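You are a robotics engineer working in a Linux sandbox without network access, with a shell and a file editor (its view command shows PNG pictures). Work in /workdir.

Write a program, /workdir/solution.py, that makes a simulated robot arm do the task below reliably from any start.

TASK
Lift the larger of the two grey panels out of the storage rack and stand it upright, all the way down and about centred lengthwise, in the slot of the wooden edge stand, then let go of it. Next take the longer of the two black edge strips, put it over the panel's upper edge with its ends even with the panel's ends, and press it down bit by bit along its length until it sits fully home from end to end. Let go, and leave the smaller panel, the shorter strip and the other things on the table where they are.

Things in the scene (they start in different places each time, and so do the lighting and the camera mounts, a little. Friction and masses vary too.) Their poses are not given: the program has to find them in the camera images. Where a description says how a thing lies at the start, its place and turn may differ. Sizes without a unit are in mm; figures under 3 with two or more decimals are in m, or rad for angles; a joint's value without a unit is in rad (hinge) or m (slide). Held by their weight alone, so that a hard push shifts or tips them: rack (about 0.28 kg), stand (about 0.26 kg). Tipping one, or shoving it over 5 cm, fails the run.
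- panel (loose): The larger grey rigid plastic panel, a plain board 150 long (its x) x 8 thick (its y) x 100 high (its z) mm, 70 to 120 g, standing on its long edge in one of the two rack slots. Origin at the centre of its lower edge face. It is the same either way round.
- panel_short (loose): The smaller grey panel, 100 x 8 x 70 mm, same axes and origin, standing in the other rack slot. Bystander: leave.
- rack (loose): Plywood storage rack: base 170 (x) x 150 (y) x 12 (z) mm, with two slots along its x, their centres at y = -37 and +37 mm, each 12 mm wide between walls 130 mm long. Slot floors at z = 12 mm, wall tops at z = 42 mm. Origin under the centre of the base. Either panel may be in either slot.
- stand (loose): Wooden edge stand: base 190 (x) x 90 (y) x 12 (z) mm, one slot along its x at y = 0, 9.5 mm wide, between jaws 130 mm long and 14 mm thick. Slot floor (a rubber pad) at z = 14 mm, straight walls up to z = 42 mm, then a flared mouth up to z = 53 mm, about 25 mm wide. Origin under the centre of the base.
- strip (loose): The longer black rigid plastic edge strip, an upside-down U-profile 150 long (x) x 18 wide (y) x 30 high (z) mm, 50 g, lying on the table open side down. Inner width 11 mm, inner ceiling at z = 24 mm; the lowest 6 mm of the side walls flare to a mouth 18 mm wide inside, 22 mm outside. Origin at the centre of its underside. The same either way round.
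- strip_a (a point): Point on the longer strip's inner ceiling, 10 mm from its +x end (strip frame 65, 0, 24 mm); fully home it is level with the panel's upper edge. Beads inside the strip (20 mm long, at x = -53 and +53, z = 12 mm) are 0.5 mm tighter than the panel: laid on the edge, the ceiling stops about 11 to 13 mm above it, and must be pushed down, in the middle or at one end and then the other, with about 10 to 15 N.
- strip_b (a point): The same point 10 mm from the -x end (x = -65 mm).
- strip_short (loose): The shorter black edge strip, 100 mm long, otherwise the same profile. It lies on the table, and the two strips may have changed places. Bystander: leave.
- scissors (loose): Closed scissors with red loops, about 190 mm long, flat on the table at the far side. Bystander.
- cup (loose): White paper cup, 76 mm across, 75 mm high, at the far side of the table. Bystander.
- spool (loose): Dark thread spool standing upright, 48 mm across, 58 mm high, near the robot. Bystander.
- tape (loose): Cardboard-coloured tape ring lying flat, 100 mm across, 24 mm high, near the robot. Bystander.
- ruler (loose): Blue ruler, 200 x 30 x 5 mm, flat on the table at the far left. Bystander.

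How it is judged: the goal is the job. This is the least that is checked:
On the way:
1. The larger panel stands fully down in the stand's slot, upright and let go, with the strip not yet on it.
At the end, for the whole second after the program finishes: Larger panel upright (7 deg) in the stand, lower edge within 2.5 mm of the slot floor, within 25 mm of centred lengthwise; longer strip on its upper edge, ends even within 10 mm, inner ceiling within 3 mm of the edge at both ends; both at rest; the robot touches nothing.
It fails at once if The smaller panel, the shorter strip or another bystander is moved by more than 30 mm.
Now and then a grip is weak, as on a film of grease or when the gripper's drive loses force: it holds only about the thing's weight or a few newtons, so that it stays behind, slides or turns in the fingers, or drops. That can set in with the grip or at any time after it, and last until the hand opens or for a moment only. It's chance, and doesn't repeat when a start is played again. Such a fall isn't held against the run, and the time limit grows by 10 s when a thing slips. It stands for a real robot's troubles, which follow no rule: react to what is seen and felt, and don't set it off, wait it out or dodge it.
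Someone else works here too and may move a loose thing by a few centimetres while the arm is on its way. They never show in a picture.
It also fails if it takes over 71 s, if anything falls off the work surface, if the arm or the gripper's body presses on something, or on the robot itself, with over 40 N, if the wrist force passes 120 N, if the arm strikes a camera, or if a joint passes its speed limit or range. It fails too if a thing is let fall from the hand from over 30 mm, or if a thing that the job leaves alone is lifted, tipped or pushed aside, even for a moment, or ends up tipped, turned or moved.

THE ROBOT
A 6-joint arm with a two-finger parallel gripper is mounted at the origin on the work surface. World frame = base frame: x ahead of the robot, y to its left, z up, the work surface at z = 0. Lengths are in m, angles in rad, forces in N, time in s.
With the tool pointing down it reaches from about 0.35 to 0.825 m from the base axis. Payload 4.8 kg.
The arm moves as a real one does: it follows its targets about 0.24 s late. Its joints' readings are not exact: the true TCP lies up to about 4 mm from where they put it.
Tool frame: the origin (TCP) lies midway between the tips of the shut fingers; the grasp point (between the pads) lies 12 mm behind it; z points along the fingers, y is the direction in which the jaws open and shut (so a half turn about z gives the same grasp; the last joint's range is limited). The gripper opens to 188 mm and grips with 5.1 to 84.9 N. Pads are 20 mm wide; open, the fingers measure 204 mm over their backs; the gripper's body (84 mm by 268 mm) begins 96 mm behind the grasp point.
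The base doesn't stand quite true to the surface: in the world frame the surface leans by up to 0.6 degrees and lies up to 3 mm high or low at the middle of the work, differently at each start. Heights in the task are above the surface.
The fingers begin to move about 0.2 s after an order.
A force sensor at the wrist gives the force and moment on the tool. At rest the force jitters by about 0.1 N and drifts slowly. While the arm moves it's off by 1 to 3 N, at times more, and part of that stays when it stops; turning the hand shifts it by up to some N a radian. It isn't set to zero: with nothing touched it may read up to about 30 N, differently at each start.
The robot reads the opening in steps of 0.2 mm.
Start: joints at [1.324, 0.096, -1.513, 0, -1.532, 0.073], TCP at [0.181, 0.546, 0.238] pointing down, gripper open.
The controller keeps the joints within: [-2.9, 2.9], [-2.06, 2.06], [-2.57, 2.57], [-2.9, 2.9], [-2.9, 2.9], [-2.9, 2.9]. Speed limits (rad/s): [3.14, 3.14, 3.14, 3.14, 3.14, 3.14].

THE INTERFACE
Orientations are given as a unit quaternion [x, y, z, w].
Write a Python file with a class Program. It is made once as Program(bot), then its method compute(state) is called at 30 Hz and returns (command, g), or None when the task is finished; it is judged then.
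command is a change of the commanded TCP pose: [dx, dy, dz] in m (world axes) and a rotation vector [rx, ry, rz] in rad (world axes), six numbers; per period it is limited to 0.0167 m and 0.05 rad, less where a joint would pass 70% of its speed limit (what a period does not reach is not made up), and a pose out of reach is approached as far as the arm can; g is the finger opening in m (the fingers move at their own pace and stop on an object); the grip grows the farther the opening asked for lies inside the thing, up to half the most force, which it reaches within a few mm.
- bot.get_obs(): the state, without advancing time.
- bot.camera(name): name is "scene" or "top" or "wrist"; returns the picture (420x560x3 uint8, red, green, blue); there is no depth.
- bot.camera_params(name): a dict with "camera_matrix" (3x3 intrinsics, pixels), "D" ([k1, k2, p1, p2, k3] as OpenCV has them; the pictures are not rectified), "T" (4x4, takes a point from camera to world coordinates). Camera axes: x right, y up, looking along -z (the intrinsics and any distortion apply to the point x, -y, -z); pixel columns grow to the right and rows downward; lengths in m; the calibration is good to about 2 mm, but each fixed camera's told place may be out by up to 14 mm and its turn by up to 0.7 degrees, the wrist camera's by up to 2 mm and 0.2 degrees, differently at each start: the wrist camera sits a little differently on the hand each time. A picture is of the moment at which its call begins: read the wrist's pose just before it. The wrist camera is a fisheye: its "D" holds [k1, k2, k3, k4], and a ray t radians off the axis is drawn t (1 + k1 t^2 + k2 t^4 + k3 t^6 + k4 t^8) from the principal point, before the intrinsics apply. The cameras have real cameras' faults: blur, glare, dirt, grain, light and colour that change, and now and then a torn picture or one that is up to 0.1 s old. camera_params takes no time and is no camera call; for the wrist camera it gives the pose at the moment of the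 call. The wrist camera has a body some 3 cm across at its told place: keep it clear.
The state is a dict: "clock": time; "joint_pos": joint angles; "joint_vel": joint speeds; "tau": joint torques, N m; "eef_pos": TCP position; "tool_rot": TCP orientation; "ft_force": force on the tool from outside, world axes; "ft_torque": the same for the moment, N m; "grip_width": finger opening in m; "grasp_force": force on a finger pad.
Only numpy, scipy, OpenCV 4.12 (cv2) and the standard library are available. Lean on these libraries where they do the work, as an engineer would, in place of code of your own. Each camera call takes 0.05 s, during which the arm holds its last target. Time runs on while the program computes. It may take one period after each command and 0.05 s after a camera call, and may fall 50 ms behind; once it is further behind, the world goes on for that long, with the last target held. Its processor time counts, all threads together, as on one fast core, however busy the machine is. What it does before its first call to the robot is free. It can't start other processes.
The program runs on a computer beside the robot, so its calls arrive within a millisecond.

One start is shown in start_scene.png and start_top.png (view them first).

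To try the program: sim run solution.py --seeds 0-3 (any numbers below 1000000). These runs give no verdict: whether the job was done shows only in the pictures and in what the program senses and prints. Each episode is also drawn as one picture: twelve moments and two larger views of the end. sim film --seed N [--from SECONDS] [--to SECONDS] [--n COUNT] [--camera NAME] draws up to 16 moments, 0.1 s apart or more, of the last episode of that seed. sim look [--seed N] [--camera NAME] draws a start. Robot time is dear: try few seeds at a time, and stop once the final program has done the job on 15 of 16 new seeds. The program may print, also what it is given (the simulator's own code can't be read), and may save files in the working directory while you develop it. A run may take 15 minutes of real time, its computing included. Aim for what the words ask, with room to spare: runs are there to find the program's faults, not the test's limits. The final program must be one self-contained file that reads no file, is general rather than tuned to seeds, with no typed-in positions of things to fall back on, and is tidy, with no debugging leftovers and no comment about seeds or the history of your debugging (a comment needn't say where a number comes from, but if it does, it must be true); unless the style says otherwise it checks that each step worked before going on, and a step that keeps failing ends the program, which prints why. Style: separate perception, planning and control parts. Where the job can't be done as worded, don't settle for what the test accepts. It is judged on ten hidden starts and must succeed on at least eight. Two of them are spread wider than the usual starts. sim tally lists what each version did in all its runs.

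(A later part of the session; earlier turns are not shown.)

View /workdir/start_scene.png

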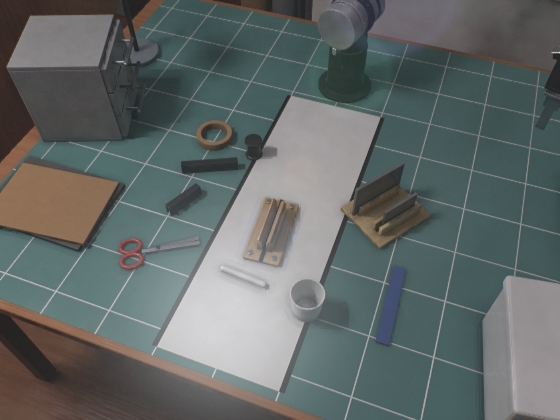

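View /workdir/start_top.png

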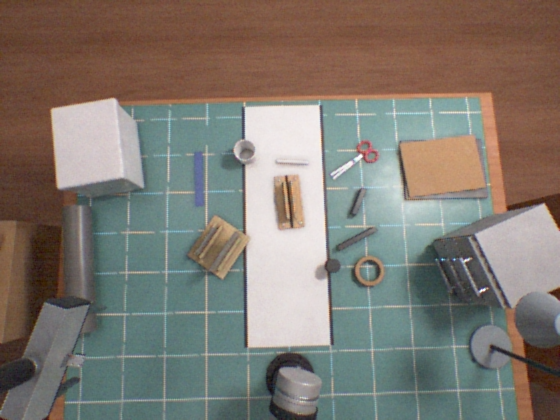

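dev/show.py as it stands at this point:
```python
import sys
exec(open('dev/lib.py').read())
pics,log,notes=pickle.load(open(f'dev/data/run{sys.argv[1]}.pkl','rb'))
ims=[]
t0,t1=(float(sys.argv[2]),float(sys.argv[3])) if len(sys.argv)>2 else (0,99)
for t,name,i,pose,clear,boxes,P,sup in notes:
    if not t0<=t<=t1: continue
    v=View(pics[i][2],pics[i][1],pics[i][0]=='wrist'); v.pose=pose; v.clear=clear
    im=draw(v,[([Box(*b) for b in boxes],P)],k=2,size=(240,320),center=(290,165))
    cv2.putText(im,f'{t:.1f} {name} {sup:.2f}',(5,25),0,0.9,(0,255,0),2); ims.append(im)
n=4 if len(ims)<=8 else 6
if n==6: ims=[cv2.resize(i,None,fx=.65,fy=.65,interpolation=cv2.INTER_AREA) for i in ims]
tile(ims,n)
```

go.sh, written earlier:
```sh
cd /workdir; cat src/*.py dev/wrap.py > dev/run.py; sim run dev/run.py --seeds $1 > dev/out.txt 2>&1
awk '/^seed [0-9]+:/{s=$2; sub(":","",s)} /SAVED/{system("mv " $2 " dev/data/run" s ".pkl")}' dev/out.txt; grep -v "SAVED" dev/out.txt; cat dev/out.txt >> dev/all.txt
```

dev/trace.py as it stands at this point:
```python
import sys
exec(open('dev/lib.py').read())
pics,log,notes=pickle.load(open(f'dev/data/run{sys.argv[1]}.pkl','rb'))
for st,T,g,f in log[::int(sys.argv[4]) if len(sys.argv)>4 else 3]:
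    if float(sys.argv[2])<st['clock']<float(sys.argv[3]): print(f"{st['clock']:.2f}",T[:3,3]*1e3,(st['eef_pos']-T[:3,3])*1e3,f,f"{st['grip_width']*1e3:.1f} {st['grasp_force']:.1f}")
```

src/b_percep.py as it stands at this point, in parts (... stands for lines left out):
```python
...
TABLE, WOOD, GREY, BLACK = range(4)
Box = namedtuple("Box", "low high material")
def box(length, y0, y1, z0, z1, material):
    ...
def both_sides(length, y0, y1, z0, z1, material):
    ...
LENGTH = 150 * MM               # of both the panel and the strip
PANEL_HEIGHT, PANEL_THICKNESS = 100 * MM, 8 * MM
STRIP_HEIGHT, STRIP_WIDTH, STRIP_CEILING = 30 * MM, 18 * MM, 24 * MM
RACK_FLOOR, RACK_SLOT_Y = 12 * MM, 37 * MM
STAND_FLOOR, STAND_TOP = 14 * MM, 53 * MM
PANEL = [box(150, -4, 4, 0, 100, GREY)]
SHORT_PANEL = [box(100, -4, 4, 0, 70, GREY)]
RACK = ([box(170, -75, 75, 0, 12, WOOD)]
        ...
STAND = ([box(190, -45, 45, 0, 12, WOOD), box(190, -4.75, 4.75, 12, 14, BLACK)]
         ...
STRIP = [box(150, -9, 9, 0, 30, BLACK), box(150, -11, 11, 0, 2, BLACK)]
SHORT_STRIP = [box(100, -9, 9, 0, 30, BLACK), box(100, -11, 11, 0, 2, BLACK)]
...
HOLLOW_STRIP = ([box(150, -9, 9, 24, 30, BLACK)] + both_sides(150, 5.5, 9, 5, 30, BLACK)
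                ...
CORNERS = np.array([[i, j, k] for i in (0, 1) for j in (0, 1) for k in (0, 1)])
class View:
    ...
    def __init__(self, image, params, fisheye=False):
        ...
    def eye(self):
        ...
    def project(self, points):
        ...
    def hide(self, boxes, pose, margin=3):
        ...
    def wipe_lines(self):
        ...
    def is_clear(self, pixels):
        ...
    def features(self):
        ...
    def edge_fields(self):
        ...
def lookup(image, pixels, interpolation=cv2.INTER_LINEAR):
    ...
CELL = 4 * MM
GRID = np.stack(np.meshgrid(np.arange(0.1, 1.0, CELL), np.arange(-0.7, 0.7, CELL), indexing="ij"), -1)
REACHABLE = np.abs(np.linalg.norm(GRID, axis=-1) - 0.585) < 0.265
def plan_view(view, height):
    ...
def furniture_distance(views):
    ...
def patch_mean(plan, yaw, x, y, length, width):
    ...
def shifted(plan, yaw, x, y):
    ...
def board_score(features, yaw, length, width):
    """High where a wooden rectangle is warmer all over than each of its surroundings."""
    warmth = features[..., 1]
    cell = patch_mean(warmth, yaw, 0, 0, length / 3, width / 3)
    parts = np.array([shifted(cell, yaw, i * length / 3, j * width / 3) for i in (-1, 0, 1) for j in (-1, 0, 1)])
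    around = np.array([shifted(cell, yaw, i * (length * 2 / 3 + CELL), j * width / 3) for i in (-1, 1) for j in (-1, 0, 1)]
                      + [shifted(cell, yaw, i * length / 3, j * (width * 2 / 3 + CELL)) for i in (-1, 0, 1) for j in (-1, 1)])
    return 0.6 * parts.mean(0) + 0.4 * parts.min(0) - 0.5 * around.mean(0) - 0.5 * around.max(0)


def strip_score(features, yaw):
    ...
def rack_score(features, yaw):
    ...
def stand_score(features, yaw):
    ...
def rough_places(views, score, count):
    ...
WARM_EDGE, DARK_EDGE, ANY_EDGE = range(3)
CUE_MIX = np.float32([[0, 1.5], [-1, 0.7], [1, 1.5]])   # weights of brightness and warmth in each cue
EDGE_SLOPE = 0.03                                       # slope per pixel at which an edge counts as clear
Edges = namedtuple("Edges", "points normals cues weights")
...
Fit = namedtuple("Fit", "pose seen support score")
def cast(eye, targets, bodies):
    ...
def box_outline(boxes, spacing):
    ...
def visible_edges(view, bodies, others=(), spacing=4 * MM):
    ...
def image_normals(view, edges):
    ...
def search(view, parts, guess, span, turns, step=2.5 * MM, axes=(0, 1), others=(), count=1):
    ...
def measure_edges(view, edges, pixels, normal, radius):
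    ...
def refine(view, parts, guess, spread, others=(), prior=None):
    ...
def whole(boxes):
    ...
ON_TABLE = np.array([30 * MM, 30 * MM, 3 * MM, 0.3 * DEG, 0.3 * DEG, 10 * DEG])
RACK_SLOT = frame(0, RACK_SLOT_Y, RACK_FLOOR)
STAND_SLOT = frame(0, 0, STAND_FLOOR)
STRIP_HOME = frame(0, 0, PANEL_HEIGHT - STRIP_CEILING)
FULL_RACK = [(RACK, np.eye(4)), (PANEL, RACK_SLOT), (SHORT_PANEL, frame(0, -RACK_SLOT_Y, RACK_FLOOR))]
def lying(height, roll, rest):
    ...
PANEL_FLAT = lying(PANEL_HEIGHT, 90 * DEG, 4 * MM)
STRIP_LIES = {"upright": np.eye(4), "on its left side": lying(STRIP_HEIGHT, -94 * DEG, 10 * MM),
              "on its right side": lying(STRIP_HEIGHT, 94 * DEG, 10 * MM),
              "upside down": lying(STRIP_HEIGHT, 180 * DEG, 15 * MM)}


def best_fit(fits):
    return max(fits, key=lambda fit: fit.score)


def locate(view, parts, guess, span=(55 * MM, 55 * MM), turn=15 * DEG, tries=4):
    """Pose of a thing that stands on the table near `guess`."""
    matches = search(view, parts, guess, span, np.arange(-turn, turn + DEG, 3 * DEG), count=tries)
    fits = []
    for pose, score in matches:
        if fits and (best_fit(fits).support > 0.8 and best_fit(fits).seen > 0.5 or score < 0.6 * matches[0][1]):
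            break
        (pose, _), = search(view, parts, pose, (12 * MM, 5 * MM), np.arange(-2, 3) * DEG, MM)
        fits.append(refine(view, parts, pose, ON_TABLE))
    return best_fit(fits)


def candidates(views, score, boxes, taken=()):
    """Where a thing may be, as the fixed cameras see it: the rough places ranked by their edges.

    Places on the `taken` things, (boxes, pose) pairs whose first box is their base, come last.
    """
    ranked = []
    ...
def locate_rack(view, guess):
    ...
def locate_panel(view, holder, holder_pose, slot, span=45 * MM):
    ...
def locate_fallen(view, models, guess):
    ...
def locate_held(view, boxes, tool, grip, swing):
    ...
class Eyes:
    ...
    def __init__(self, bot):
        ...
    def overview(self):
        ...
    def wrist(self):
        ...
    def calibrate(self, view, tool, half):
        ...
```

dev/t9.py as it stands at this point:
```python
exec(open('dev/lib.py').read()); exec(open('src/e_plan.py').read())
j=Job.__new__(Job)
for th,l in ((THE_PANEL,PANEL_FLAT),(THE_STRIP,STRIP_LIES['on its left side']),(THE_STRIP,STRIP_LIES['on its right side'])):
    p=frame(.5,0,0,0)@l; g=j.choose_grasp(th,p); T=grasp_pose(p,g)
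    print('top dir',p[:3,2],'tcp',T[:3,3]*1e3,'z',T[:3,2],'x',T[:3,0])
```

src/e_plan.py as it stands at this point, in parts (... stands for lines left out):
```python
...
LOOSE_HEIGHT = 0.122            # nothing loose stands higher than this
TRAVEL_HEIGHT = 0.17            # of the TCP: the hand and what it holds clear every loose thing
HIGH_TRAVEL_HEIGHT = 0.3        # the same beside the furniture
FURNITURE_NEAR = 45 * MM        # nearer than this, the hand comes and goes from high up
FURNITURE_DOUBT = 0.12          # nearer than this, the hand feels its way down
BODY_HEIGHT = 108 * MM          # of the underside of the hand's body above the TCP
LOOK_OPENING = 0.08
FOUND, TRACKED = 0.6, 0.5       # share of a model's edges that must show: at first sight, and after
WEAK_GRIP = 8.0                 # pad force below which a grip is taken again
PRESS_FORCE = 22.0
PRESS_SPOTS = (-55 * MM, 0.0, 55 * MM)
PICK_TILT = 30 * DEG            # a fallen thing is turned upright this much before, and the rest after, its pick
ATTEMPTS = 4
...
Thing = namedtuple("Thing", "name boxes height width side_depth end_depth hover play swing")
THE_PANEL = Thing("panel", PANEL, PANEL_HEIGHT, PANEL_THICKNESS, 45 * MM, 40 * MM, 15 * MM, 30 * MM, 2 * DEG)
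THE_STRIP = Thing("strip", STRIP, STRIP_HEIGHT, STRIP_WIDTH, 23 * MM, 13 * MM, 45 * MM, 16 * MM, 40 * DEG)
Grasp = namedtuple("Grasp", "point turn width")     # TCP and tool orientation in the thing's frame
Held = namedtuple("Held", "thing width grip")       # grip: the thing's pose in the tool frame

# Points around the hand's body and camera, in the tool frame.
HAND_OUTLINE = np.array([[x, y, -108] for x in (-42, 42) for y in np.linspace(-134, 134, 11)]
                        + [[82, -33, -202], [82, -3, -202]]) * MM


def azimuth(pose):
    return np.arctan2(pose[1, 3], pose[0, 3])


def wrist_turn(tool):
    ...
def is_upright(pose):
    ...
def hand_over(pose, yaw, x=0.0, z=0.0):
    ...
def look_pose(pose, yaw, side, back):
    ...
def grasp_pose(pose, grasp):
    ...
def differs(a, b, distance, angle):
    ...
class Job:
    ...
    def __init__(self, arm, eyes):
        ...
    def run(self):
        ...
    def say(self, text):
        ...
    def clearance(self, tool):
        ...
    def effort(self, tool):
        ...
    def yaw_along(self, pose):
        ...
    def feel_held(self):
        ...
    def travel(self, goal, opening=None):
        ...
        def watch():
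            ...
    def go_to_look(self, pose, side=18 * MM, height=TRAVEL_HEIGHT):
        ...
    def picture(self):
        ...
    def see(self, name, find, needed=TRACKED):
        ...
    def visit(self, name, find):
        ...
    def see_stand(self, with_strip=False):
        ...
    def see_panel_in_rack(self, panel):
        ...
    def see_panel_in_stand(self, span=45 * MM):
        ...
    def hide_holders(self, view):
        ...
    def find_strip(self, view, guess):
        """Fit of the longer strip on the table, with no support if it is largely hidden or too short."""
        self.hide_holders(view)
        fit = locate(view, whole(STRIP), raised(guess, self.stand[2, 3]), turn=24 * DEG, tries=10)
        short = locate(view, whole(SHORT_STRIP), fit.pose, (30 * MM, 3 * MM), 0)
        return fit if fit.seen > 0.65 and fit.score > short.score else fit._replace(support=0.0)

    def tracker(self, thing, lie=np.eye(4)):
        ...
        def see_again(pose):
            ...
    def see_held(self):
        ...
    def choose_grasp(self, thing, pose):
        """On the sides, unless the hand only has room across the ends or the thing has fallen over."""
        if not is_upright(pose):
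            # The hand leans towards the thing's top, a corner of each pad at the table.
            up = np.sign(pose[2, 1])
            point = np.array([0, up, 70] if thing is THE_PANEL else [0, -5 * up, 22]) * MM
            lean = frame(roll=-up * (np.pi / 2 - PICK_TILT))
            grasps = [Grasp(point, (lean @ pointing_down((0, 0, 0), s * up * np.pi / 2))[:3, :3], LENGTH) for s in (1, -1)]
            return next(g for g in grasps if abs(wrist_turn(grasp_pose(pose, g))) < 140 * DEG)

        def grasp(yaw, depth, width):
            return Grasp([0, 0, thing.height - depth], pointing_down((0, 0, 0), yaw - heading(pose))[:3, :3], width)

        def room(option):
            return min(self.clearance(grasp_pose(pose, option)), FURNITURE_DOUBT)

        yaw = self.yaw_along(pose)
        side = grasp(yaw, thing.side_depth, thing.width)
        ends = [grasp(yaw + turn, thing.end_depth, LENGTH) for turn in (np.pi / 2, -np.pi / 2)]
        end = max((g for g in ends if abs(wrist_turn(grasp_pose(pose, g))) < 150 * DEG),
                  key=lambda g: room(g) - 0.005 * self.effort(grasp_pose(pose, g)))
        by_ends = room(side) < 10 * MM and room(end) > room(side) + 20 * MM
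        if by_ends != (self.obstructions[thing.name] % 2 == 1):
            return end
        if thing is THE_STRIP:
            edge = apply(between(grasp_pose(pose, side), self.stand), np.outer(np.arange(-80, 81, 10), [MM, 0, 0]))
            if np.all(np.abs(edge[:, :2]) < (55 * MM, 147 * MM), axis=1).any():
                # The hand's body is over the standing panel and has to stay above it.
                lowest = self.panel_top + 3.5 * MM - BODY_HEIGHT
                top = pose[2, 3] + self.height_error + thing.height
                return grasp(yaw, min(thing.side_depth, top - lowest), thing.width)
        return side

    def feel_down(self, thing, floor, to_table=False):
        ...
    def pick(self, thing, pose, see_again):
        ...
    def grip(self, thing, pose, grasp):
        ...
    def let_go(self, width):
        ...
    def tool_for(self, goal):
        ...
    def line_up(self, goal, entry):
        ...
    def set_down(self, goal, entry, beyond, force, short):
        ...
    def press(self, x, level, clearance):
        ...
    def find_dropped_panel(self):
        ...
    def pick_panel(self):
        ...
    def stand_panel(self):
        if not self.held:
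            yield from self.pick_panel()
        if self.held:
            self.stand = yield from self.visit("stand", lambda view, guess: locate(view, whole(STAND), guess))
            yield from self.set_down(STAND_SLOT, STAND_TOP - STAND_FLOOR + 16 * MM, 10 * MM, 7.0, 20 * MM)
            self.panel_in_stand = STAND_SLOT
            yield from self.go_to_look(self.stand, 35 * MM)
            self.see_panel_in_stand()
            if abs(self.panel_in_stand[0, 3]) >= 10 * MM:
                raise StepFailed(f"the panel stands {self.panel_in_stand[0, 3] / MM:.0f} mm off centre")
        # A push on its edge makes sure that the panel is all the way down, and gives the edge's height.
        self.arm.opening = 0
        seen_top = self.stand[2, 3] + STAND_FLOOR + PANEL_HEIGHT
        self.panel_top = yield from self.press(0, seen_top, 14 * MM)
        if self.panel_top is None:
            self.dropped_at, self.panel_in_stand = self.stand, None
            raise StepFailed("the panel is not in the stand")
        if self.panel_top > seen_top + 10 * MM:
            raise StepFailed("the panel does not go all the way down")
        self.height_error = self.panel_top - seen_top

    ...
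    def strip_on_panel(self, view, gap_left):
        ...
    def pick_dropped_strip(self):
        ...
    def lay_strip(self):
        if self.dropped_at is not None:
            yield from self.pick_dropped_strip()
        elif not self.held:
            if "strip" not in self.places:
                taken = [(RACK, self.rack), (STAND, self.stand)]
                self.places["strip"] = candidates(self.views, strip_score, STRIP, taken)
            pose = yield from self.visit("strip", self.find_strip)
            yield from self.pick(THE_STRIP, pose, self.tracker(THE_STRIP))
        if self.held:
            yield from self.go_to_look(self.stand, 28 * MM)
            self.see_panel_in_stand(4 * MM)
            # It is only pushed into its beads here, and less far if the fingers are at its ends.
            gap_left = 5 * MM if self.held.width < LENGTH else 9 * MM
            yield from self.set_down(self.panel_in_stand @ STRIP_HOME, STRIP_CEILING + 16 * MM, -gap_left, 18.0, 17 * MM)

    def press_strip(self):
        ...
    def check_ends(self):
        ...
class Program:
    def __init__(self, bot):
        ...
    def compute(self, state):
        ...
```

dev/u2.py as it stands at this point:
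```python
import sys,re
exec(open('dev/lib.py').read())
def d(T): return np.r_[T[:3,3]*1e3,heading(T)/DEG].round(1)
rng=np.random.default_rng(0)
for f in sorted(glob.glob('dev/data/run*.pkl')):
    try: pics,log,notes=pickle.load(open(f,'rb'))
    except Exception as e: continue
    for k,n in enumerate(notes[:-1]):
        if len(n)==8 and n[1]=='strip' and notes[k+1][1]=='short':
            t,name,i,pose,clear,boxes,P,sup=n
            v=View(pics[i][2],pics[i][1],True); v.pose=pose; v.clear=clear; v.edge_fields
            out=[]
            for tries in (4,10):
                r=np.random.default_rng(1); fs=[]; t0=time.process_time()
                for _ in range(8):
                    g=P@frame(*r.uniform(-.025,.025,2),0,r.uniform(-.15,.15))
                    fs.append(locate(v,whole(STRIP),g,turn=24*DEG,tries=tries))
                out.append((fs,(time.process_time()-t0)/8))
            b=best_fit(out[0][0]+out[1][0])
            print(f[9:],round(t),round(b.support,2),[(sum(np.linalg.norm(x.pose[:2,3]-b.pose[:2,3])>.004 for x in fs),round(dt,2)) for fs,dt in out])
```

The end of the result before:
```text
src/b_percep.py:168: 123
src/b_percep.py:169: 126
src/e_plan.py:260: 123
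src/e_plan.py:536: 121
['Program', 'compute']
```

```bash
cd /workdir; cat > dev/u3.py <<'E'
import sys,re
exec(open('dev/lib.py').read())
ims=[]
for f in ['dev/data/run%d.pkl'%k for k in (102,112,6)]:
    pics,log,notes=pickle.load(open(f,'rb'))
    for k,n in enumerate(notes[:-1]):
        if len(n)==8 and n[1]=='strip' and notes[k+1][1]=='short':
            t,name,i,pose,clear,boxes,P,sup=n
            v=View(pics[i][2],pics[i][1],True); v.pose=pose; v.clear=clear; v.edge_fields
            r=np.random.default_rng(1); fs=[]
            for _ in range(8):
                g=P@frame(*r.uniform(-.025,.025,2),0,r.uniform(-.15,.15))
                fs.append(locate(v,whole(STRIP),g,turn=24*DEG,tries=10))
            b=best_fit(fs); w=min(fs,key=lambda x:x.score)
            print(f,[(np.round(between(b.pose,x.pose)[:2,3]*1e3).tolist(),round(float(x.support),2),round(x.score)) for x in fs])
            ims+=[draw(v,[(STRIP,x.pose)],k=2,size=(160,240)) for x in (b,w)]
tile(ims,4)
E
python3 dev/u3.py
```

View /workdir/dev/m.png

```text
dev/data/run102.pkl [([-12.0, -0.0], 0.81, 50), ([-8.0, -0.0], 0.81, 50), ([-0.0, 0.0], 0.88, 58), ([0.0, 0.0], 0.88, 58), ([-12.0, -0.0], 0.81, 50), ([-8.0, -0.0], 0.81, 50), ([-0.0, 0.0], 0.88, 58), ([0.0, 0.0], 0.88, 58)]
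dev/data/run112.pkl [([-3.0, -20.0], 0.61, 39), ([-5.0, 0.0], 0.75, 45), ([-0.0, 0.0], 0.79, 50), ([-0.0, 0.0], 0.79, 50), ([0.0, 0.0], 0.79, 50), ([0.0, 0.0], 0.79, 50), ([0.0, -0.0], 0.79, 50), ([-0.0, 0.0], 0.79, 50)]
dev/data/run112.pkl [([-6.0, -0.0], 0.81, 67), ([-0.0, 0.0], 0.85, 72), ([-6.0, -0.0], 0.82, 67), ([-16.0, -2.0], 0.48, 20), ([-0.0, 0.0], 0.85, 72), ([0.0, 0.0], 0.85, 72), ([0.0, 0.0], 0.85, 72), ([0.0, 0.0], 0.85, 72)]
dev/data/run6.pkl [([-0.0, -0.0], 0.83, 52), ([-6.0, 0.0], 0.81, 50), ([-6.0, 0.0], 0.81, 50), ([-0.0, 0.0], 0.84, 53), ([-6.0, 0.0], 0.81, 50), ([-0.0, -0.0], 0.83, 52), ([-0.0, -0.0], 0.83, 52), ([-0.0, 0.0], 0.84, 53)]
```

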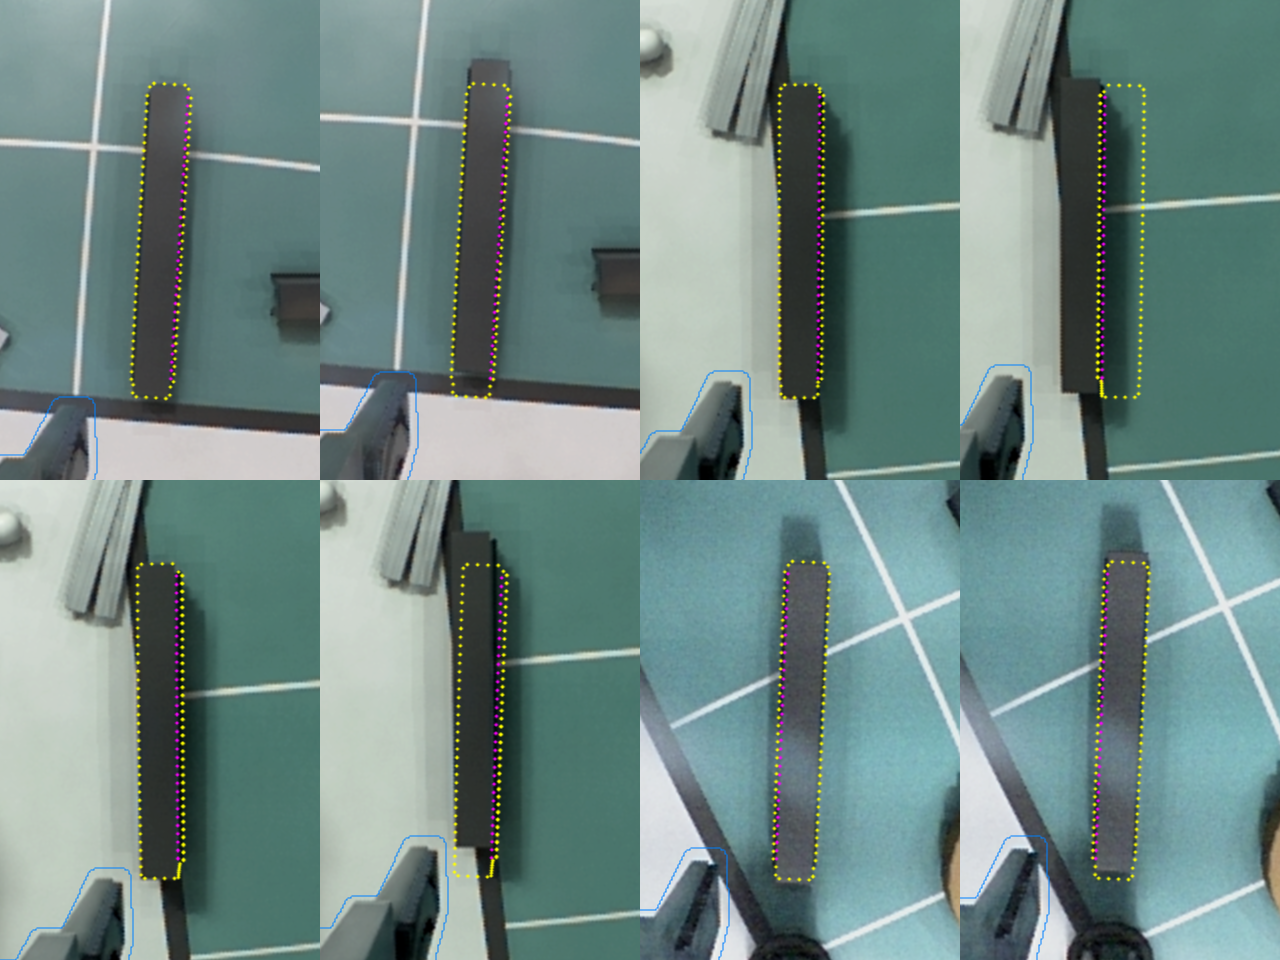

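```bash
cd /workdir; python3 - <<'E'
p='src/b_percep.py'; s=open(p).read()
s=s.replace("turn=15 * DEG, tries=4):","turn=15 * DEG):").replace("count=tries)","count=4)")
s=s.replace('''        fits.append(refine(view, parts, pose, ON_TABLE))
    return best_fit(fits)
''','''        fits.append(refine(view, parts, pose, ON_TABLE))
    # With the heading known, a finer search tells the thing from its shadow and finds its ends.
    fit = best_fit(fits)
    for pose, _ in search(view, parts, fit.pose, np.minimum(span, 26 * MM), [0], MM, count=2):
        if np.linalg.norm(between(fit.pose, pose)[:2, 3]) > 2.5 * MM:
            fits.append(refine(view, parts, pose, ON_TABLE))
            if fits[-1].score < fit.score:
                break
    return best_fit(fits)
''')
s=s.replace('''    around = np.array([shifted(cell, yaw, i * (length * 2 / 3 + CELL), j * width / 3) for i in (-1, 1) for j in (-1, 0, 1)]
                      + [shifted(cell, yaw, i * length / 3, j * (width * 2 / 3 + CELL)) for i in (-1, 0, 1) for j in (-1, 1)])
''','''    past_end, past_side = length * 2 / 3 + CELL, width * 2 / 3 + CELL
    around = np.array([shifted(cell, yaw, i * past_end, j * width / 3) for i in (-1, 1) for j in (-1, 0, 1)]
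                      + [shifted(cell, yaw, i * length / 3, j * past_side) for i in (-1, 0, 1) for j in (-1, 1)])
''')
open(p,'w').write(s)
p='src/e_plan.py'; s=open(p).read()
s=s.replace(", tries=10)",")")
s=s.replace('''            grasps = [Grasp(point, (lean @ pointing_down((0, 0, 0), s * up * np.pi / 2))[:3, :3], LENGTH) for s in (1, -1)]
''','''            turns = [lean @ pointing_down((0, 0, 0), way * up * np.pi / 2) for way in (1, -1)]
            grasps = [Grasp(point, turn[:3, :3], LENGTH) for turn in turns]
''')
s=s.replace('''            yield from self.set_down(self.panel_in_stand @ STRIP_HOME, STRIP_CEILING + 16 * MM, -gap_left, 18.0, 17 * MM)
''','''            yield from self.set_down(self.panel_in_stand @ STRIP_HOME, entry=STRIP_CEILING + 16 * MM,
                                     beyond=-gap_left, force=18.0, short=17 * MM)
''')
s=s.replace('''self.set_down(STAND_SLOT, STAND_TOP - STAND_FLOOR + 16 * MM, 10 * MM, 7.0, 20 * MM)''','''self.set_down(STAND_SLOT, entry=STAND_TOP - STAND_FLOOR + 16 * MM,
                                     beyond=10 * MM, force=7.0, short=20 * MM)''')
s=s.replace('''HAND_OUTLINE = np.array([[x, y, -108] for x in (-42, 42) for y in np.linspace(-134, 134, 11)]
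                        + [[82, -33, -202], [82, -3, -202]]) * MM''','''HAND_OUTLINE = np.array([[x, y, -BODY_HEIGHT / MM] for x in (-42, 42) for y in np.linspace(-134, 134, 11)]
                        + [[82, -33, -202], [82, -3, -202]]) * MM''')
open(p,'w').write(s)
E
sed -i 's/for tries in (4,10)/for tries in (4,)/; s/,tries=tries//; s/out\[0\]\[0\]+out\[1\]\[0\]/out[0][0]/; s/range(8)/range(16)/; s#/8))#/16))#' dev/u2.py; python3 dev/u2.py
cat > dev/u4.py <<'E'
exec(open('dev/lib.py').read())
n=0;ts=[]
for f in sorted(glob.glob('dev/data/run1[01]?.pkl')):
    pics,log,notes=pickle.load(open(f,'rb'))
    for t,name,i,pose,clear,boxes,P,sup in notes:
        if name in('stand','strip'):
            v=View(pics[i][2],pics[i][1],True); v.pose=pose; v.clear=clear
            B={'stand':STAND,'strip':STRIP}[name]; t0=time.process_time()
            x=locate(v,whole(B),P,*(((50*MM,8*MM),6*DEG) if name=='strip' else ())); ts.append(time.process_time()-t0); n+=1
            d=between(P,x.pose)[:3,3]*1e3
            if np.abs(d[:2]).max()>1.2: print(f,round(t,1),name,d,round(sup,2),round(x.support,2))
print(n,np.mean(ts),np.max(ts))
E
python3 dev/u4.py
```

```text
run10.pkl 21 0.93 [(np.int64(0), 0.09)]
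run100.pkl 32 0.91 [(np.int64(0), 0.09)]
run101.pkl 22 0.92 [(np.int64(0), 0.06)]
run102.pkl 23 0.88 [(np.int64(0), 0.08)]
run103.pkl 25 0.85 [(np.int64(1), 0.14)]
run104.pkl 22 0.9 [(np.int64(0), 0.12)]
run105.pkl 23 0.95 [(np.int64(0), 0.12)]
run106.pkl 23 0.96 [(np.int64(0), 0.12)]
run107.pkl 41 0.97 [(np.int64(0), 0.12)]
run108.pkl 21 0.95 [(np.int64(0), 0.12)]
run109.pkl 25 0.93 [(np.int64(0), 0.12)]
run11.pkl 37 0.93 [(np.int64(0), 0.11)]
run111.pkl 22 0.92 [(np.int64(0), 0.12)]
run112.pkl 22 0.8 [(np.int64(2), 0.2)]
run112.pkl 26 0.85 [(np.int64(3), 0.14)]
run113.pkl 23 0.95 [(np.int64(0), 0.11)]
run114.pkl 22 0.92 [(np.int64(0), 0.11)]
run2.pkl 28 0.87 [(np.int64(0), 0.11)]
run20.pkl 18 0.93 [(np.int64(0), 0.11)]
run6.pkl 28 0.84 [(np.int64(1), 0.15)]
run7.pkl 23 0.9 [(np.int64(0), 0.1)]
dev/data/run100.pkl 26.7 stand [ 0.03 -1.39 -0.14] 0.84 0.57
dev/data/run100.pkl 42.1 stand [-0.14 -5.55  0.25] 0.87 0.54
dev/data/run100.pkl 58.4 stand [ -0.35 -19.76  -1.61] 0.91 0.48
dev/data/run101.pkl 22.5 strip [1.33 0.02 2.28] 0.92 0.92
dev/data/run101.pkl 29.7 stand [-0.12 -7.62 -2.05] 0.88 0.65
dev/data/run102.pkl 17.1 stand [ -0.08 -43.65  -0.7 ] 0.9 0.53
dev/data/run102.pkl 30.8 stand [ 0.72 11.94 -0.02] 0.86 0.55
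dev/data/run103.pkl 35.1 stand [-0.36 -7.96 -1.45] 0.83 0.61
dev/data/run104.pkl 16.9 stand [ 0.18 -7.48 -1.42] 0.89 0.53
dev/data/run104.pkl 28.4 stand [-0.02 -7.74 -0.46] 0.88 0.57
dev/data/run105.pkl 30.4 stand [ 0.21 -8.43 -2.47] 0.8 0.64
dev/data/run105.pkl 45.9 stand [ -0.19 -20.42  -1.2 ] 0.94 0.51
dev/data/run106.pkl 17.6 stand [-0.23 -3.72 -0.65] 0.91 0.55
dev/data/run106.pkl 30.6 stand [-0.38 -2.84 -1.35] 0.77 0.55
dev/data/run106.pkl 44.3 stand [-0.35 20.63 -2.58] 0.77 0.53
dev/data/run107.pkl 64.7 stand [ -0.26 -15.64  -0.56] 0.88 0.49
dev/data/run109.pkl 31.0 stand [ 0.22 -7.83 -0.76] 0.86 0.65
dev/data/run109.pkl 47.2 stand [-0.46 21.55 -1.56] 0.88 0.5
dev/data/run111.pkl 28.4 stand [ 0.04 -7.76 -0.21] 0.9 0.64
dev/data/run111.pkl 44.7 stand [-0.16 20.93  0.07] 0.85 0.53
dev/data/run112.pkl 16.7 stand [-0.05 -3.32 -1.08] 0.88 0.68
dev/data/run112.pkl 23.1 strip [-15.75   0.01   0.52] 0.64 0.63
dev/data/run112.pkl 35.2 stand [ -0.17 -13.83  -2.5 ] 0.88 0.6
dev/data/run112.pkl 52.0 stand [ -0.4  -20.    -1.23] 0.91 0.52
dev/data/run113.pkl 18.2 stand [-0.09 -2.14 -0.45] 0.89 0.54
dev/data/run113.pkl 29.7 stand [ 0.5  -7.69 -3.35] 0.88 0.66
dev/data/run113.pkl 43.3 stand [ -0.47 -20.11  -2.95] 0.93 0.52
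dev/data/run114.pkl 16.7 stand [ 0.08 -2.09 -0.63] 0.85 0.6
dev/data/run114.pkl 35.8 stand [ 0.09 -4.74 -1.23] 0.87 0.58
dev/data/run114.pkl 49.5 stand [ -0.72 -21.91   0.09] 0.93 0.49
144 0.22370096165972214 0.494960466000002
```

```bash
cd /workdir; sed -i 's/,tries=10//; s/range(8)/range(16)/; s/(102,112,6)/(103,112,6)/; s/ for x in fs\])/ for x in fs if x.score<b.score-1.5],b.score)/' dev/u3.py; python3 dev/u3.py
```

```text
dev/data/run103.pkl [([7.0, -0.0], 0.74, 44), ([-0.0, -0.0], 0.67, 36)] 56.10833415783699
dev/data/run112.pkl [([-5.0, 0.0], 0.74, 44), ([0.0, -20.0], 0.65, 45)] 50.12317157869691
dev/data/run112.pkl [([-26.0, -5.0], 0.48, 18), ([-16.0, 0.0], 0.81, 67), ([-6.0, -0.0], 0.81, 67)] 72.39469279174193
dev/data/run6.pkl [([5.0, -0.0], 0.79, 47)] 52.82590795139905
```

```bash
cd /workdir; python3 - <<'E'
p='src/b_percep.py'; s=open(p).read()
s=s.replace("[0], MM, count=2):","[0], MM, count=1 if fit.support > 0.85 else 4):")
s=s.replace('''            if fits[-1].score < fit.score:
                break
''','')
s=s.replace('''    for pose, _ in search(view, parts, fit.pose, np.minimum(span, 26 * MM), [0], MM, count=1 if fit.support > 0.85 else 4):
''','''    count = 1 if fit.support > 0.85 else 4
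    for pose, _ in search(view, parts, fit.pose, np.minimum(span, 26 * MM), [0], MM, count=count):
''')
open(p,'w').write(s)
E
python3 dev/u3.py; awk 'length>120{print FILENAME":"FNR": "length}' src/*.py; cat src/*.py > solution.py; python3 -c "import solution" && sim run solution.py --seeds 200-203
```

```text
dev/data/run103.pkl [([7.0, -0.0], 0.74, 44), ([-13.0, -0.0], 0.72, 41)] 56.10833415783699
dev/data/run112.pkl [([0.0, -20.0], 0.65, 45), ([0.0, -20.0], 0.65, 45)] 50.12317157869691
dev/data/run112.pkl [([-26.0, -5.0], 0.48, 18), ([-16.0, 0.0], 0.81, 67), ([-6.0, -0.0], 0.81, 67)] 72.39469279174193
dev/data/run6.pkl [([5.0, -0.0], 0.79, 47)] 52.82590795139905
seed 200: ran (47.29 s, 2.89 s of it while the program computed)
  peaks (forces smoothed over 0.04 s; joint_speed as a share of its limit): {'wrist_N': 27.63, 'joint_speed': 0.24}
  printed:
     19.6 s  standing the panel: done
     29.7 s  the strip has slipped in the fingers
     33.3 s  laying the strip: done
     44.3 s  gaps under the strip: -0.5, 0.2, 0.8 mm
     44.3 s  pressing the strip: done
     45.8 s  the ends are 0.1 mm from even
     45.8 s  checking its ends: done
seed 201: ran (49.06 s, 3.08 s of it while the program computed)
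  peaks (forces smoothed over 0.04 s; joint_speed as a share of its limit): {'wrist_N': 31.16, 'joint_speed': 0.54}
  printed:
     19.4 s  standing the panel: done
     26.1 s  the strip has slipped in the fingers
     26.1 s  the strip is not held firmly: putting it back
     31.6 s  the strip has slipped in the fingers
     35.3 s  laying the strip: done
     46.3 s  gaps under the strip: -0.1, 0.3, 0.5 mm
     46.3 s  pressing the strip: done
     47.5 s  the ends are 0.7 mm from even
     47.5 s  checking its ends: done
seed 202: stopped at 71.00 s: out of time (71.0 s, 2.99 s of it while the program computed)
  peaks (forces smoothed over 0.04 s; joint_speed as a share of its limit): {'wrist_N': 26.89, 'joint_speed': 0.2}
  printed:
     19.9 s  standing the panel: done
     30.9 s  the strip has slipped in the fingers
     30.9 s  the strip is not held firmly: putting it back
     33.8 s  the strip has slipped in the fingers
     33.8 s  the strip is not held firmly: putting it back
     36.7 s  the strip has slipped in the fingers
     36.7 s  the strip is not held firmly: putting it back
     38.0 s  laying the strip: the strip cannot be held
     47.4 s  the strip has slipped in the fingers
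     47.4 s  the strip is not held firmly: putting it back
     50.3 s  the strip has slipped in the fingers
     50.3 s  the strip is not held firmly: putting it back
     53.2 s  the strip has slipped in the fingers
     53.2 s  the strip is not held firmly: putting it back
     54.5 s  laying the strip: the strip cannot be held
     67.4 s  the strip has slipped in the fingers
seed 203: ran (43.3 s, 3.03 s of it while the program computed)
  peaks (forces smoothed over 0.04 s; joint_speed as a share of its limit): {'wrist_N': 28.83, 'joint_speed': 0.22}; upsets: ['stand was moved 23 mm at 10.3 s']
  printed:
     19.4 s  standing the panel: done
     31.8 s  laying the strip: done
     40.3 s  gaps under the strip: 1.1, 0.2, 0.5 mm
     40.3 s  pressing the strip: done
     41.8 s  the ends are 1.0 mm from even
     41.8 s  checking its ends: done
seed 200 drawn, picture: /workdir/pics/film_57_200.png
seed 201 drawn, picture: /workdir/pics/film_57_201.png
seed 202 drawn, picture: /workdir/pics/film_57_202.png
seed 203 drawn, picture: /workdir/pics/film_57_203.png
4 run
```

```bash
cd /workdir; cat > dev/inj_stop.py <<'E'

def _inject(s,st,r):
    if st['clock']>38: s.save(); return None
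    return r
E
bash dev/go.sh 202 dev/inj_stop.py | cut -c1-150; python3 dev/show.py 202 20 38
```

View /workdir/dev/m.png

```text
seed 202: ran (39.32 s, 2.88 s of it while the program computed)
  peaks (forces smoothed over 0.04 s; joint_speed as a share of its limit): {'wrist_N': 26.97, 'joint_speed': 0.2}
  printed:
         3.4 rack   [472.41 320.06   1.09  16.97  -0.17   0.02] sup 0.76 sc 150 seen 0.91
         3.4 panel  [459.42 354.79  12.97  17.06  -0.17  -0.06] sup 0.83 sc 40 seen 0.71
         5.7 rack   [472.38 320.66   0.57  16.99  -0.15   0.15] sup 0.83 sc 148 seen 0.81
         5.7 panel  [459.34 355.    12.45  16.95  -0.14   0.08] sup 0.88 sc 62 seen 0.86
         7.3 lower lim 8.0 floor 67.4 at 68.9 free [ 0.32 -0.11  0.31]
         8.6 held   [  -0.2    -0.17   55.34   -0.07   -0.01 -180.  ] sup 0.91 sc 32 seen 0.35
        11.1 stand  [570.95  83.77  -1.79 -13.89   0.03  -0.  ] sup 0.84 sc 99 seen 0.79
        11.1 held   [ -0.22  -0.14  55.41  -0.07  -0.02 179.98] sup 0.91 sc 32 seen 0.35
        12.4 held   [  -0.23   -0.16   55.4    -0.06   -0.02 -180.  ] sup 0.93 sc 33 seen 0.35
        12.4 stand  [571.51  84.13  -3.25 -14.26   0.05   0.01] sup 0.92 sc 71 seen 0.49
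        15.0 lower lim 7.0 floor 56.1 at 68.6 contact [ 0.04  0.22 13.66]
        17.1 stand  [570.99  84.1   -2.97 -14.19  -0.04  -0.02] sup 0.79 sc 123 seen 0.97
        17.1 panel  [572.2   83.73  12.27 -14.34  -0.     0.02] sup 0.80 sc 46 seen 1.00
        19.3 lower lim 22.0 floor 99.0 at 114.6 contact [-2.73  0.13 26.65]
     19.9 s  standing the panel: done
        23.1 strip  [ 504.47 -401.16   -0.85   68.36   -0.01   -0.03] sup 0.93 sc 63 seen 1.00
        23.1 short  [ 495.11 -424.77   -0.6    68.34   -0.01   -0.05] sup 0.86 sc 40 seen 1.00
        27.1 lower lim 8.0 floor 74.1 at 74.9 free [0.18 0.37 0.22]
        27.4 strip  [ 504.5  -401.59   -0.52   68.37   -0.02    0.01] sup 0.91 sc 74 seen 0.95
        29.6 lower lim 8.0 floor 10.1 at 10.9 free [-0.36  0.03 -0.55]
        30.9 held   [  -0.29    0.01    7.27 -179.99    0.02 -179.99] sup 0.79 sc 28 seen 0.42
        34.2 stand  [569.63  84.34  -3.01 -14.16  -0.06  -0.12] sup 0.86 sc 116 seen 0.83
        34.2 panel  [570.64  84.08  12.59 -14.36  -0.01  -0.06] sup 0.91 sc 54 seen 0.97
        34.2 slip   [   1.01    0.13   16.56 -179.98   -3.33 -179.99] sup 0.77 sc 36 seen 0.48
     34.2 s  the strip has slipped in the fingers
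        35.5 held   [   1.12    0.19   16.44  180.     -3.32 -180.  ] sup 0.95 sc 51 seen 0.48
        35.5 stand  [569.93  84.4   -3.85 -14.12  -0.04  -0.11] sup 0.91 sc 67 seen 0.39
        37.2 lower lim 18.0 floor 112.8 at 114.5 free [-0.96  0.09  5.21]
     37.8 s  laying the strip: done
    JOINTS [-0.61 -0.06 -1.77 -0.01 -1.53  0.07] [ 1.32  0.41 -1.42  0.03 -1.15  1.37]
seed 202 drawn, picture: /workdir/pics/film_58_202.png
1 run
```

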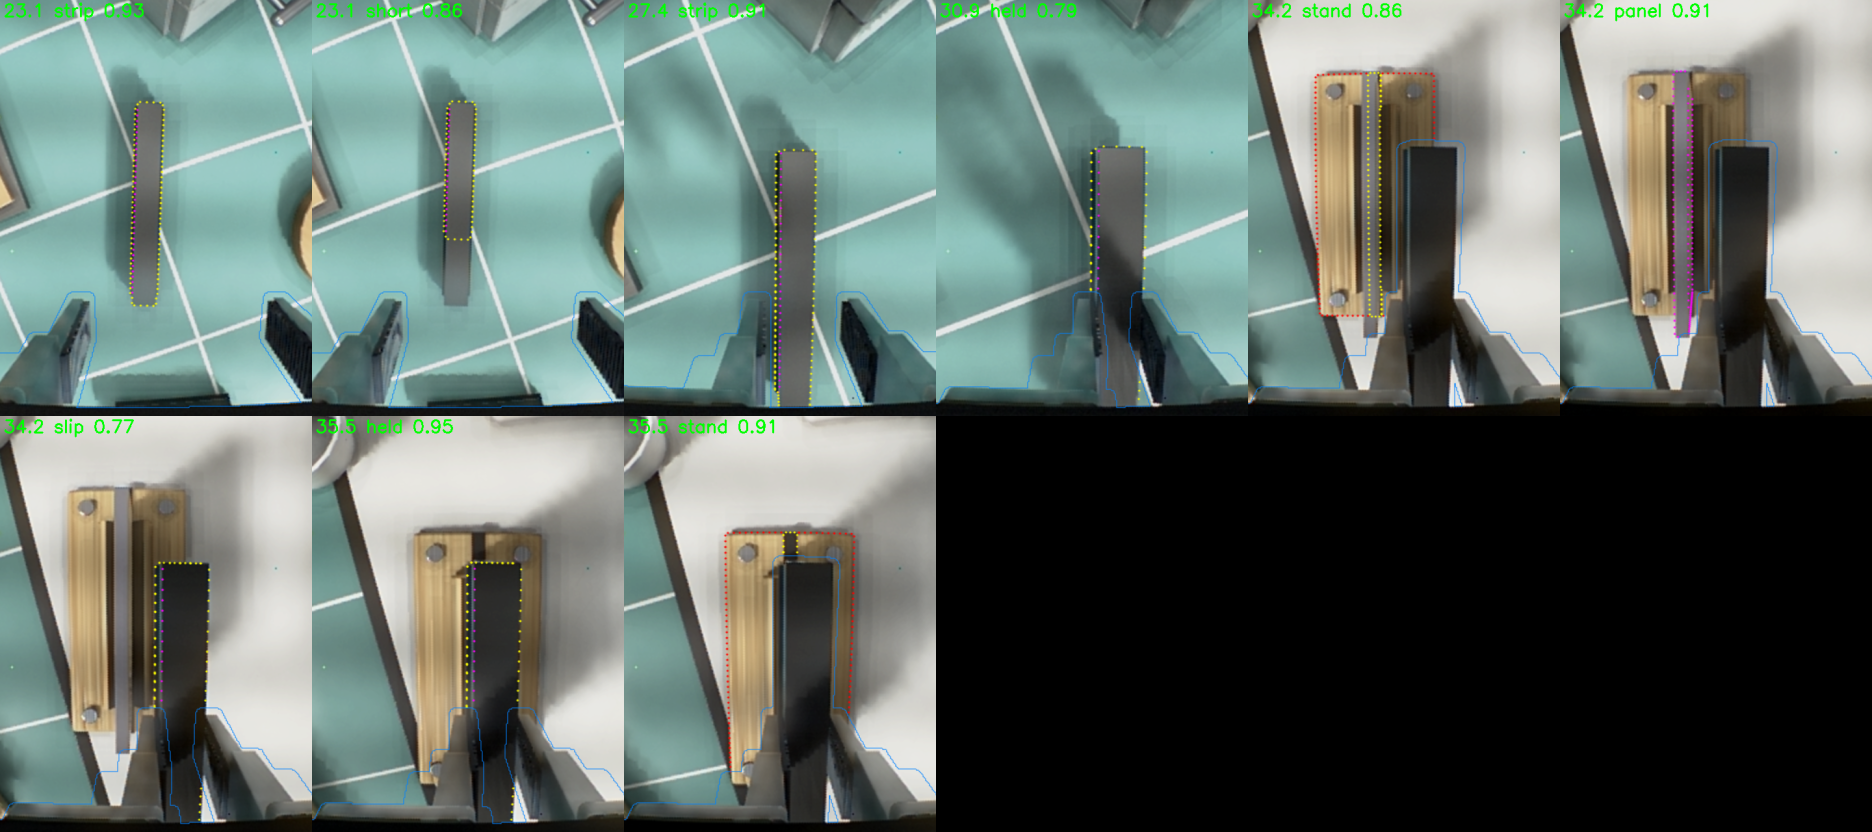

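```bash
cd /workdir; grep -o "upsets.*" dev/all.txt | sort | uniq -c | sort -rn | head -30; grep -c WEAKFORCE dev/all.txt; awk '/^seed [0-9]+:/{s=$2} /WEAKFORCE| slip /{print s,$0}' dev/all.txt | cut -c1-130 | tail -50; cat > dev/u5.py <<'E'
exec(open('dev/lib.py').read())
rows=[]
for f in sorted(glob.glob('dev/data/run[12]??.pkl')):
    pics,log,notes=pickle.load(open(f,'rb'))
    H=[n for n in notes if n[1] in('held','slip') and abs(n[5][0][1][2]-.03)<1e-6]
    if not any(n[1]=='slip' for n in H): continue
    ims=[]
    for t,name,i,pose,clear,boxes,P,sup in H[:6]:
        im=pics[i][2][40:290,285:375,::-1]; im=(255*(im/255.)**.6).astype('u1').copy()
        cv2.putText(im,f'{f[12:15]} {t:.0f}{name[0]}',(0,12),0,.45,(0,0,255),1); ims.append(im)
        print(f[12:15],round(t,1),name,desc(between(toolpose(pics[i][3]),P)),round(sup,2))
    while len(ims)<6: ims.append(ims[0]*0)
    rows.append(np.hstack(ims))
tile(rows,3)
E
python3 dev/u5.py
```

View /workdir/dev/m.png

```text
      2 upsets: ['stand was moved 18 mm at 3.0 s']
      1 upsets: ['stand was moved 35 mm at 9.8 s']
      1 upsets: ['stand was moved 35 mm at 13.8 s']
      1 upsets: ['stand was moved 29 mm at 11.5 s']
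      1 upsets: ['stand was moved 27 mm at 4.6 s']
      1 upsets: ['stand was moved 26 mm at 9.7 s']
      1 upsets: ['stand was moved 26 mm at 5.8 s']
      1 upsets: ['stand was moved 25 mm at 9.9 s']
      1 upsets: ['stand was moved 22 mm at 11.3 s']
      1 upsets: ['stand was moved 19 mm at 10.7 s']
      1 upsets: ['stand was moved 16 mm at 4.4 s']
13
0:         29.1 slip   [  0.11  -0.03  16.98   0.01   0.33 179.99] sup 0.86 sc 36 [0.93 0.23 2.78]
0:     WEAKFORCE (27.4, 12) (29.6, 12) (31.8, 12) 121
1:         26.2 slip   [  -1.34    0.06   23.29    0.     -0.47 -180.  ] sup 0.95 sc 43 [0.51 0.21 2.69]
5:         30.5 slip   [  2.02   0.34  22.5    0.12   3.84 180.  ] sup 0.81 sc 41 [0.84 0.22 4.22]
9:     WEAKFORCE (27.1, 30) (28.9, 30) (30.8, 30) 104
1:         10.6 slip   [ -1.03  -0.05  19.5   -0.02  -0.58 180.  ] sup 0.95 sc 42 [0.59 0.21 2.62]
11:     WEAKFORCE (18.0, 6) (18.1, 5) (18.3, 3) 12
10:         40.7 slip   [  -0.36   -0.03   18.88   -0.03   -0.42 -179.99] sup 0.96 sc 43 [0.62 0.21 2.65]
10:         37.9 slip   [   1.04    0.     21.57   -0.02    2.33 -179.99] sup 0.81 sc 44 [0.26 0.21 3.02]
10:         53.2 slip   [  -0.07    0.05   14.38    0.      0.21 -179.99] sup 0.94 sc 40 [0.62 0.22 2.77]
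10:     WEAKFORCE (37.3, 2) (51.9, 6) (56.4, 6) 234
7:         42.5 slip   [ 30.54  -0.01 -26.93  89.98   0.   -99.64] sup 0.72 sc 50 [2.34 0.3  3.43]
7:         58.6 slip   [  24.44   -0.04    6.64   89.91    0.02 -101.26] sup 0.84 sc 69 [1.08 0.28 1.71]
7:         74.9 slip   [  21.29   -0.01   12.77   90.      0.   -111.26] sup 0.74 sc 36 [1.98 0.3  3.95]
7:     WEAKFORCE (7.9, 22) (12.1, 22) (73.9, 5) 247
7:     WEAKFORCE (41.4, 5) (41.5, 5) (41.6, 5) 10
100:     WEAKFORCE (9.0, 2) (40.8, 8) (44.8, 8) 214
102:         30.8 slip   [  0.08  -0.05  14.43  -0.04   0.28 180.  ] sup 0.98 sc 43 [0.59 0.21 2.54]
104:     WEAKFORCE (9.3, 24) (12.0, 24) (14.7, 24) 157
107:          9.5 slip   [  9.07   0.01  83.36  -0.04   3.88 180.  ] sup 0.91 sc 39 [0.38 0.26 3.54]
107:         18.4 slip   [  7.62   0.04  65.54  -0.04   4.78 179.99] sup 0.93 sc 37 [0.32 0.26 3.13]
107:         48.9 slip   [  1.1    0.1   16.79   0.02   2.73 179.98] sup 0.80 sc 42 [0.24 0.22 2.84]
107:     WEAKFORCE (8.9, 8) (9.9, 8) (18.0, 11) 64
103:     WEAKFORCE (8.8, 4) (10.2, 4) (30.4, 6) 92
108:         28.2 slip   [   0.03   -0.     13.57   -0.01    1.21 -180.  ] sup 0.96 sc 40 seen 0.44
111:         28.4 slip   [ -0.35   0.15  15.31   0.02   0.5  179.99] sup 0.97 sc 42 seen 0.45
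111:     WEAKFORCE (8.0, 14) (11.1, 13) (14.4, 13) 185
113:     WEAKFORCE (9.4, 16) (12.7, 16) (16.2, 16) 198
114:     WEAKFORCE (29.4, 3) (30.1, 3) (32.8, 4) 46
202:         34.2 slip   [   1.01    0.13   16.56 -179.98   -3.33 -179.99] sup 0.77 sc 36 seen 0.48
102 27.2 held [ -0.32  -0.16   7.52  -0.05  -0.02 179.99] 0.89
102 30.8 slip [  0.08  -0.05  14.43  -0.04   0.28 180.  ] 0.98
102 32.1 held [  0.09   0.05  14.47  -0.04   0.27 180.  ] 0.82
107 45.2 held [ -0.5   -0.16   7.38  -0.05  -0.02 179.99] 0.84
107 47.6 held [ -0.59  -0.13   7.56  -0.03  -0.04 179.98] 0.83
107 48.9 slip [  1.1    0.1   16.79   0.02   2.73 179.98] 0.8
107 49.8 held [  1.19   0.19  16.77   0.02   2.73 179.97] 0.79
108 25.5 held [  -0.24   -0.13    7.16   -0.05    0.01 -180.  ] 0.89
108 28.2 slip [   0.03   -0.     13.57   -0.01    1.21 -180.  ] 0.96
108 29.5 held [   0.04    0.01   13.48   -0.02    1.21 -179.99] 0.95
111 25.8 held [ -0.68  -0.07   7.41  -0.01  -0.01 179.99] 0.87
111 28.4 slip [ -0.35   0.15  15.31   0.02   0.5  179.99] 0.97
111 29.7 held [ -0.26   0.24  15.3    0.03   0.49 179.98] 0.94
202 30.9 held [  -0.29    0.01    7.27 -179.99    0.02 -179.99] 0.79
202 34.2 slip [   1.01    0.13   16.56 -179.98   -3.33 -179.99] 0.77
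202 35.5 held [   1.12    0.19   16.44  180.     -3.32 -180.  ] 0.95
```

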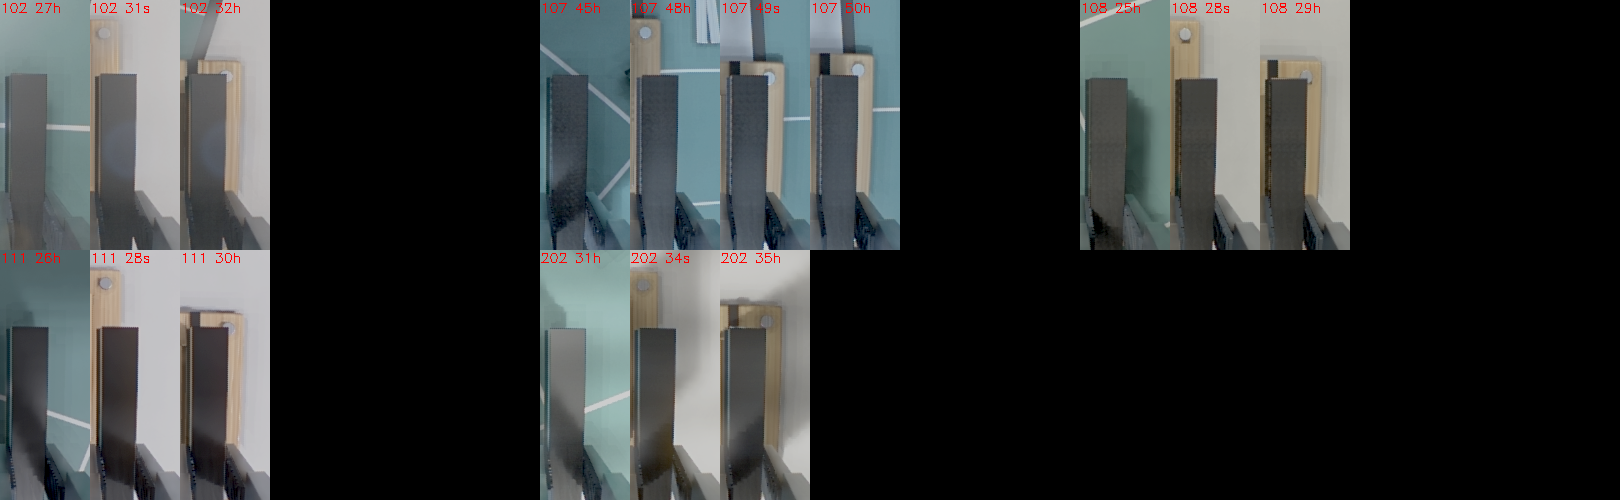

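```bash
cd /workdir; cat > dev/u6.py <<'E'
exec(open('dev/lib.py').read())
for f in sorted(glob.glob('dev/data/run[12]??.pkl')):
    pics,log,notes=pickle.load(open(f,'rb'))
    H=[n for n in notes if n[1] in('held','slip') and abs(n[5][0][1][2]-.03)<1e-6]
    if not H: continue
    t1=H[-1][0]; z=[round(between(toolpose(pics[n[2]][3]),n[6])[2,3]*1e3,1) for n in H]
    L=[(s['clock'],s['eef_pos'][2]*1e3,F[2],s['grip_width']*1e3,s['grasp_force'],g) for s,T,g,F in log]
    top=min(l[1] for l in L if l[0]<H[0][0] and l[3]<2 and l[2]>20)
    seq=[l for l in L if t1<l[0]<t1+3.5 and l[5]*1e3<l[3]-3 and l[3]>10]
    on=[l for l in seq if l[2]>2.5]
    G=[l for l in L if H[0][0]-1.2<l[0]<t1 and l[4]>1]
    print(f[12:15],'seen z',z,'w %.1f..%.1f'%(G[8][3],G[-1][3]),'F %.0f'%G[-1][4],'onset-top',round(on[0][1]-top,1) if on else None,'end',round(seq[-1][1]-top,1),'Fmax %.1f'%max(l[2] for l in seq))
E
python3 dev/u6.py
```

```text
100 seen z [np.float64(7.3), np.float64(7.5), np.float64(7.7)] w 17.9..17.9 F 8 onset-top -4.4 end 32.9 Fmax 12.6
101 seen z [np.float64(7.1), np.float64(7.3), np.float64(7.4)] w 17.7..17.7 F 42 onset-top -7.1 end 33.1 Fmax 6.9
102 seen z [np.float64(7.5), np.float64(14.4), np.float64(14.5)] w 17.7..17.7 F 42 onset-top -1.1 end 33.2 Fmax 8.5
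103 seen z [np.float64(7.2), np.float64(7.5), np.float64(7.7)] w 17.7..17.7 F 42 onset-top -3.3 end 33.0 Fmax 13.8
104 seen z [np.float64(7.4), np.float64(7.5), np.float64(7.7)] w 17.7..17.7 F 42 onset-top -2.9 end 33.0 Fmax 14.7
105 seen z [np.float64(7.4), np.float64(7.6), np.float64(7.8)] w 17.7..17.7 F 42 onset-top -4.0 end 33.0 Fmax 12.9
106 seen z [np.float64(7.3), np.float64(7.5), np.float64(7.7)] w 17.7..17.7 F 42 onset-top -1.6 end 32.9 Fmax 12.1
107 seen z [np.float64(7.4), np.float64(7.6), np.float64(16.8), np.float64(16.8)] w 17.7..17.7 F 42 onset-top 0.2 end 32.9 Fmax 3.8
108 seen z [np.float64(7.2), np.float64(13.6), np.float64(13.5)] w 17.7..17.7 F 42 onset-top -1.4 end 33.1 Fmax 7.2
109 seen z [np.float64(7.3), np.float64(7.5), np.float64(7.6)] w 17.7..17.7 F 42 onset-top -6.5 end 32.9 Fmax 9.0
111 seen z [np.float64(7.4), np.float64(15.3), np.float64(15.3)] w 17.7..17.7 F 42 onset-top None end 33.0 Fmax 1.4
112 seen z [np.float64(17.7), np.float64(18.0), np.float64(18.2)] w 149.6..149.6 F 42 onset-top 6.3 end 34.0 Fmax 3.7
113 seen z [np.float64(7.5), np.float64(7.7), np.float64(8.0)] w 17.7..17.7 F 42 onset-top -2.7 end 33.0 Fmax 13.6
114 seen z [np.float64(7.3), np.float64(7.5), np.float64(7.6)] w 17.7..17.7 F 42 onset-top -0.4 end 33.0 Fmax 12.7
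202 seen z [np.float64(7.3), np.float64(16.6), np.float64(16.4)] w 17.7..17.7 F 42 onset-top 1.3 end 0.1 Fmax 5.2
```

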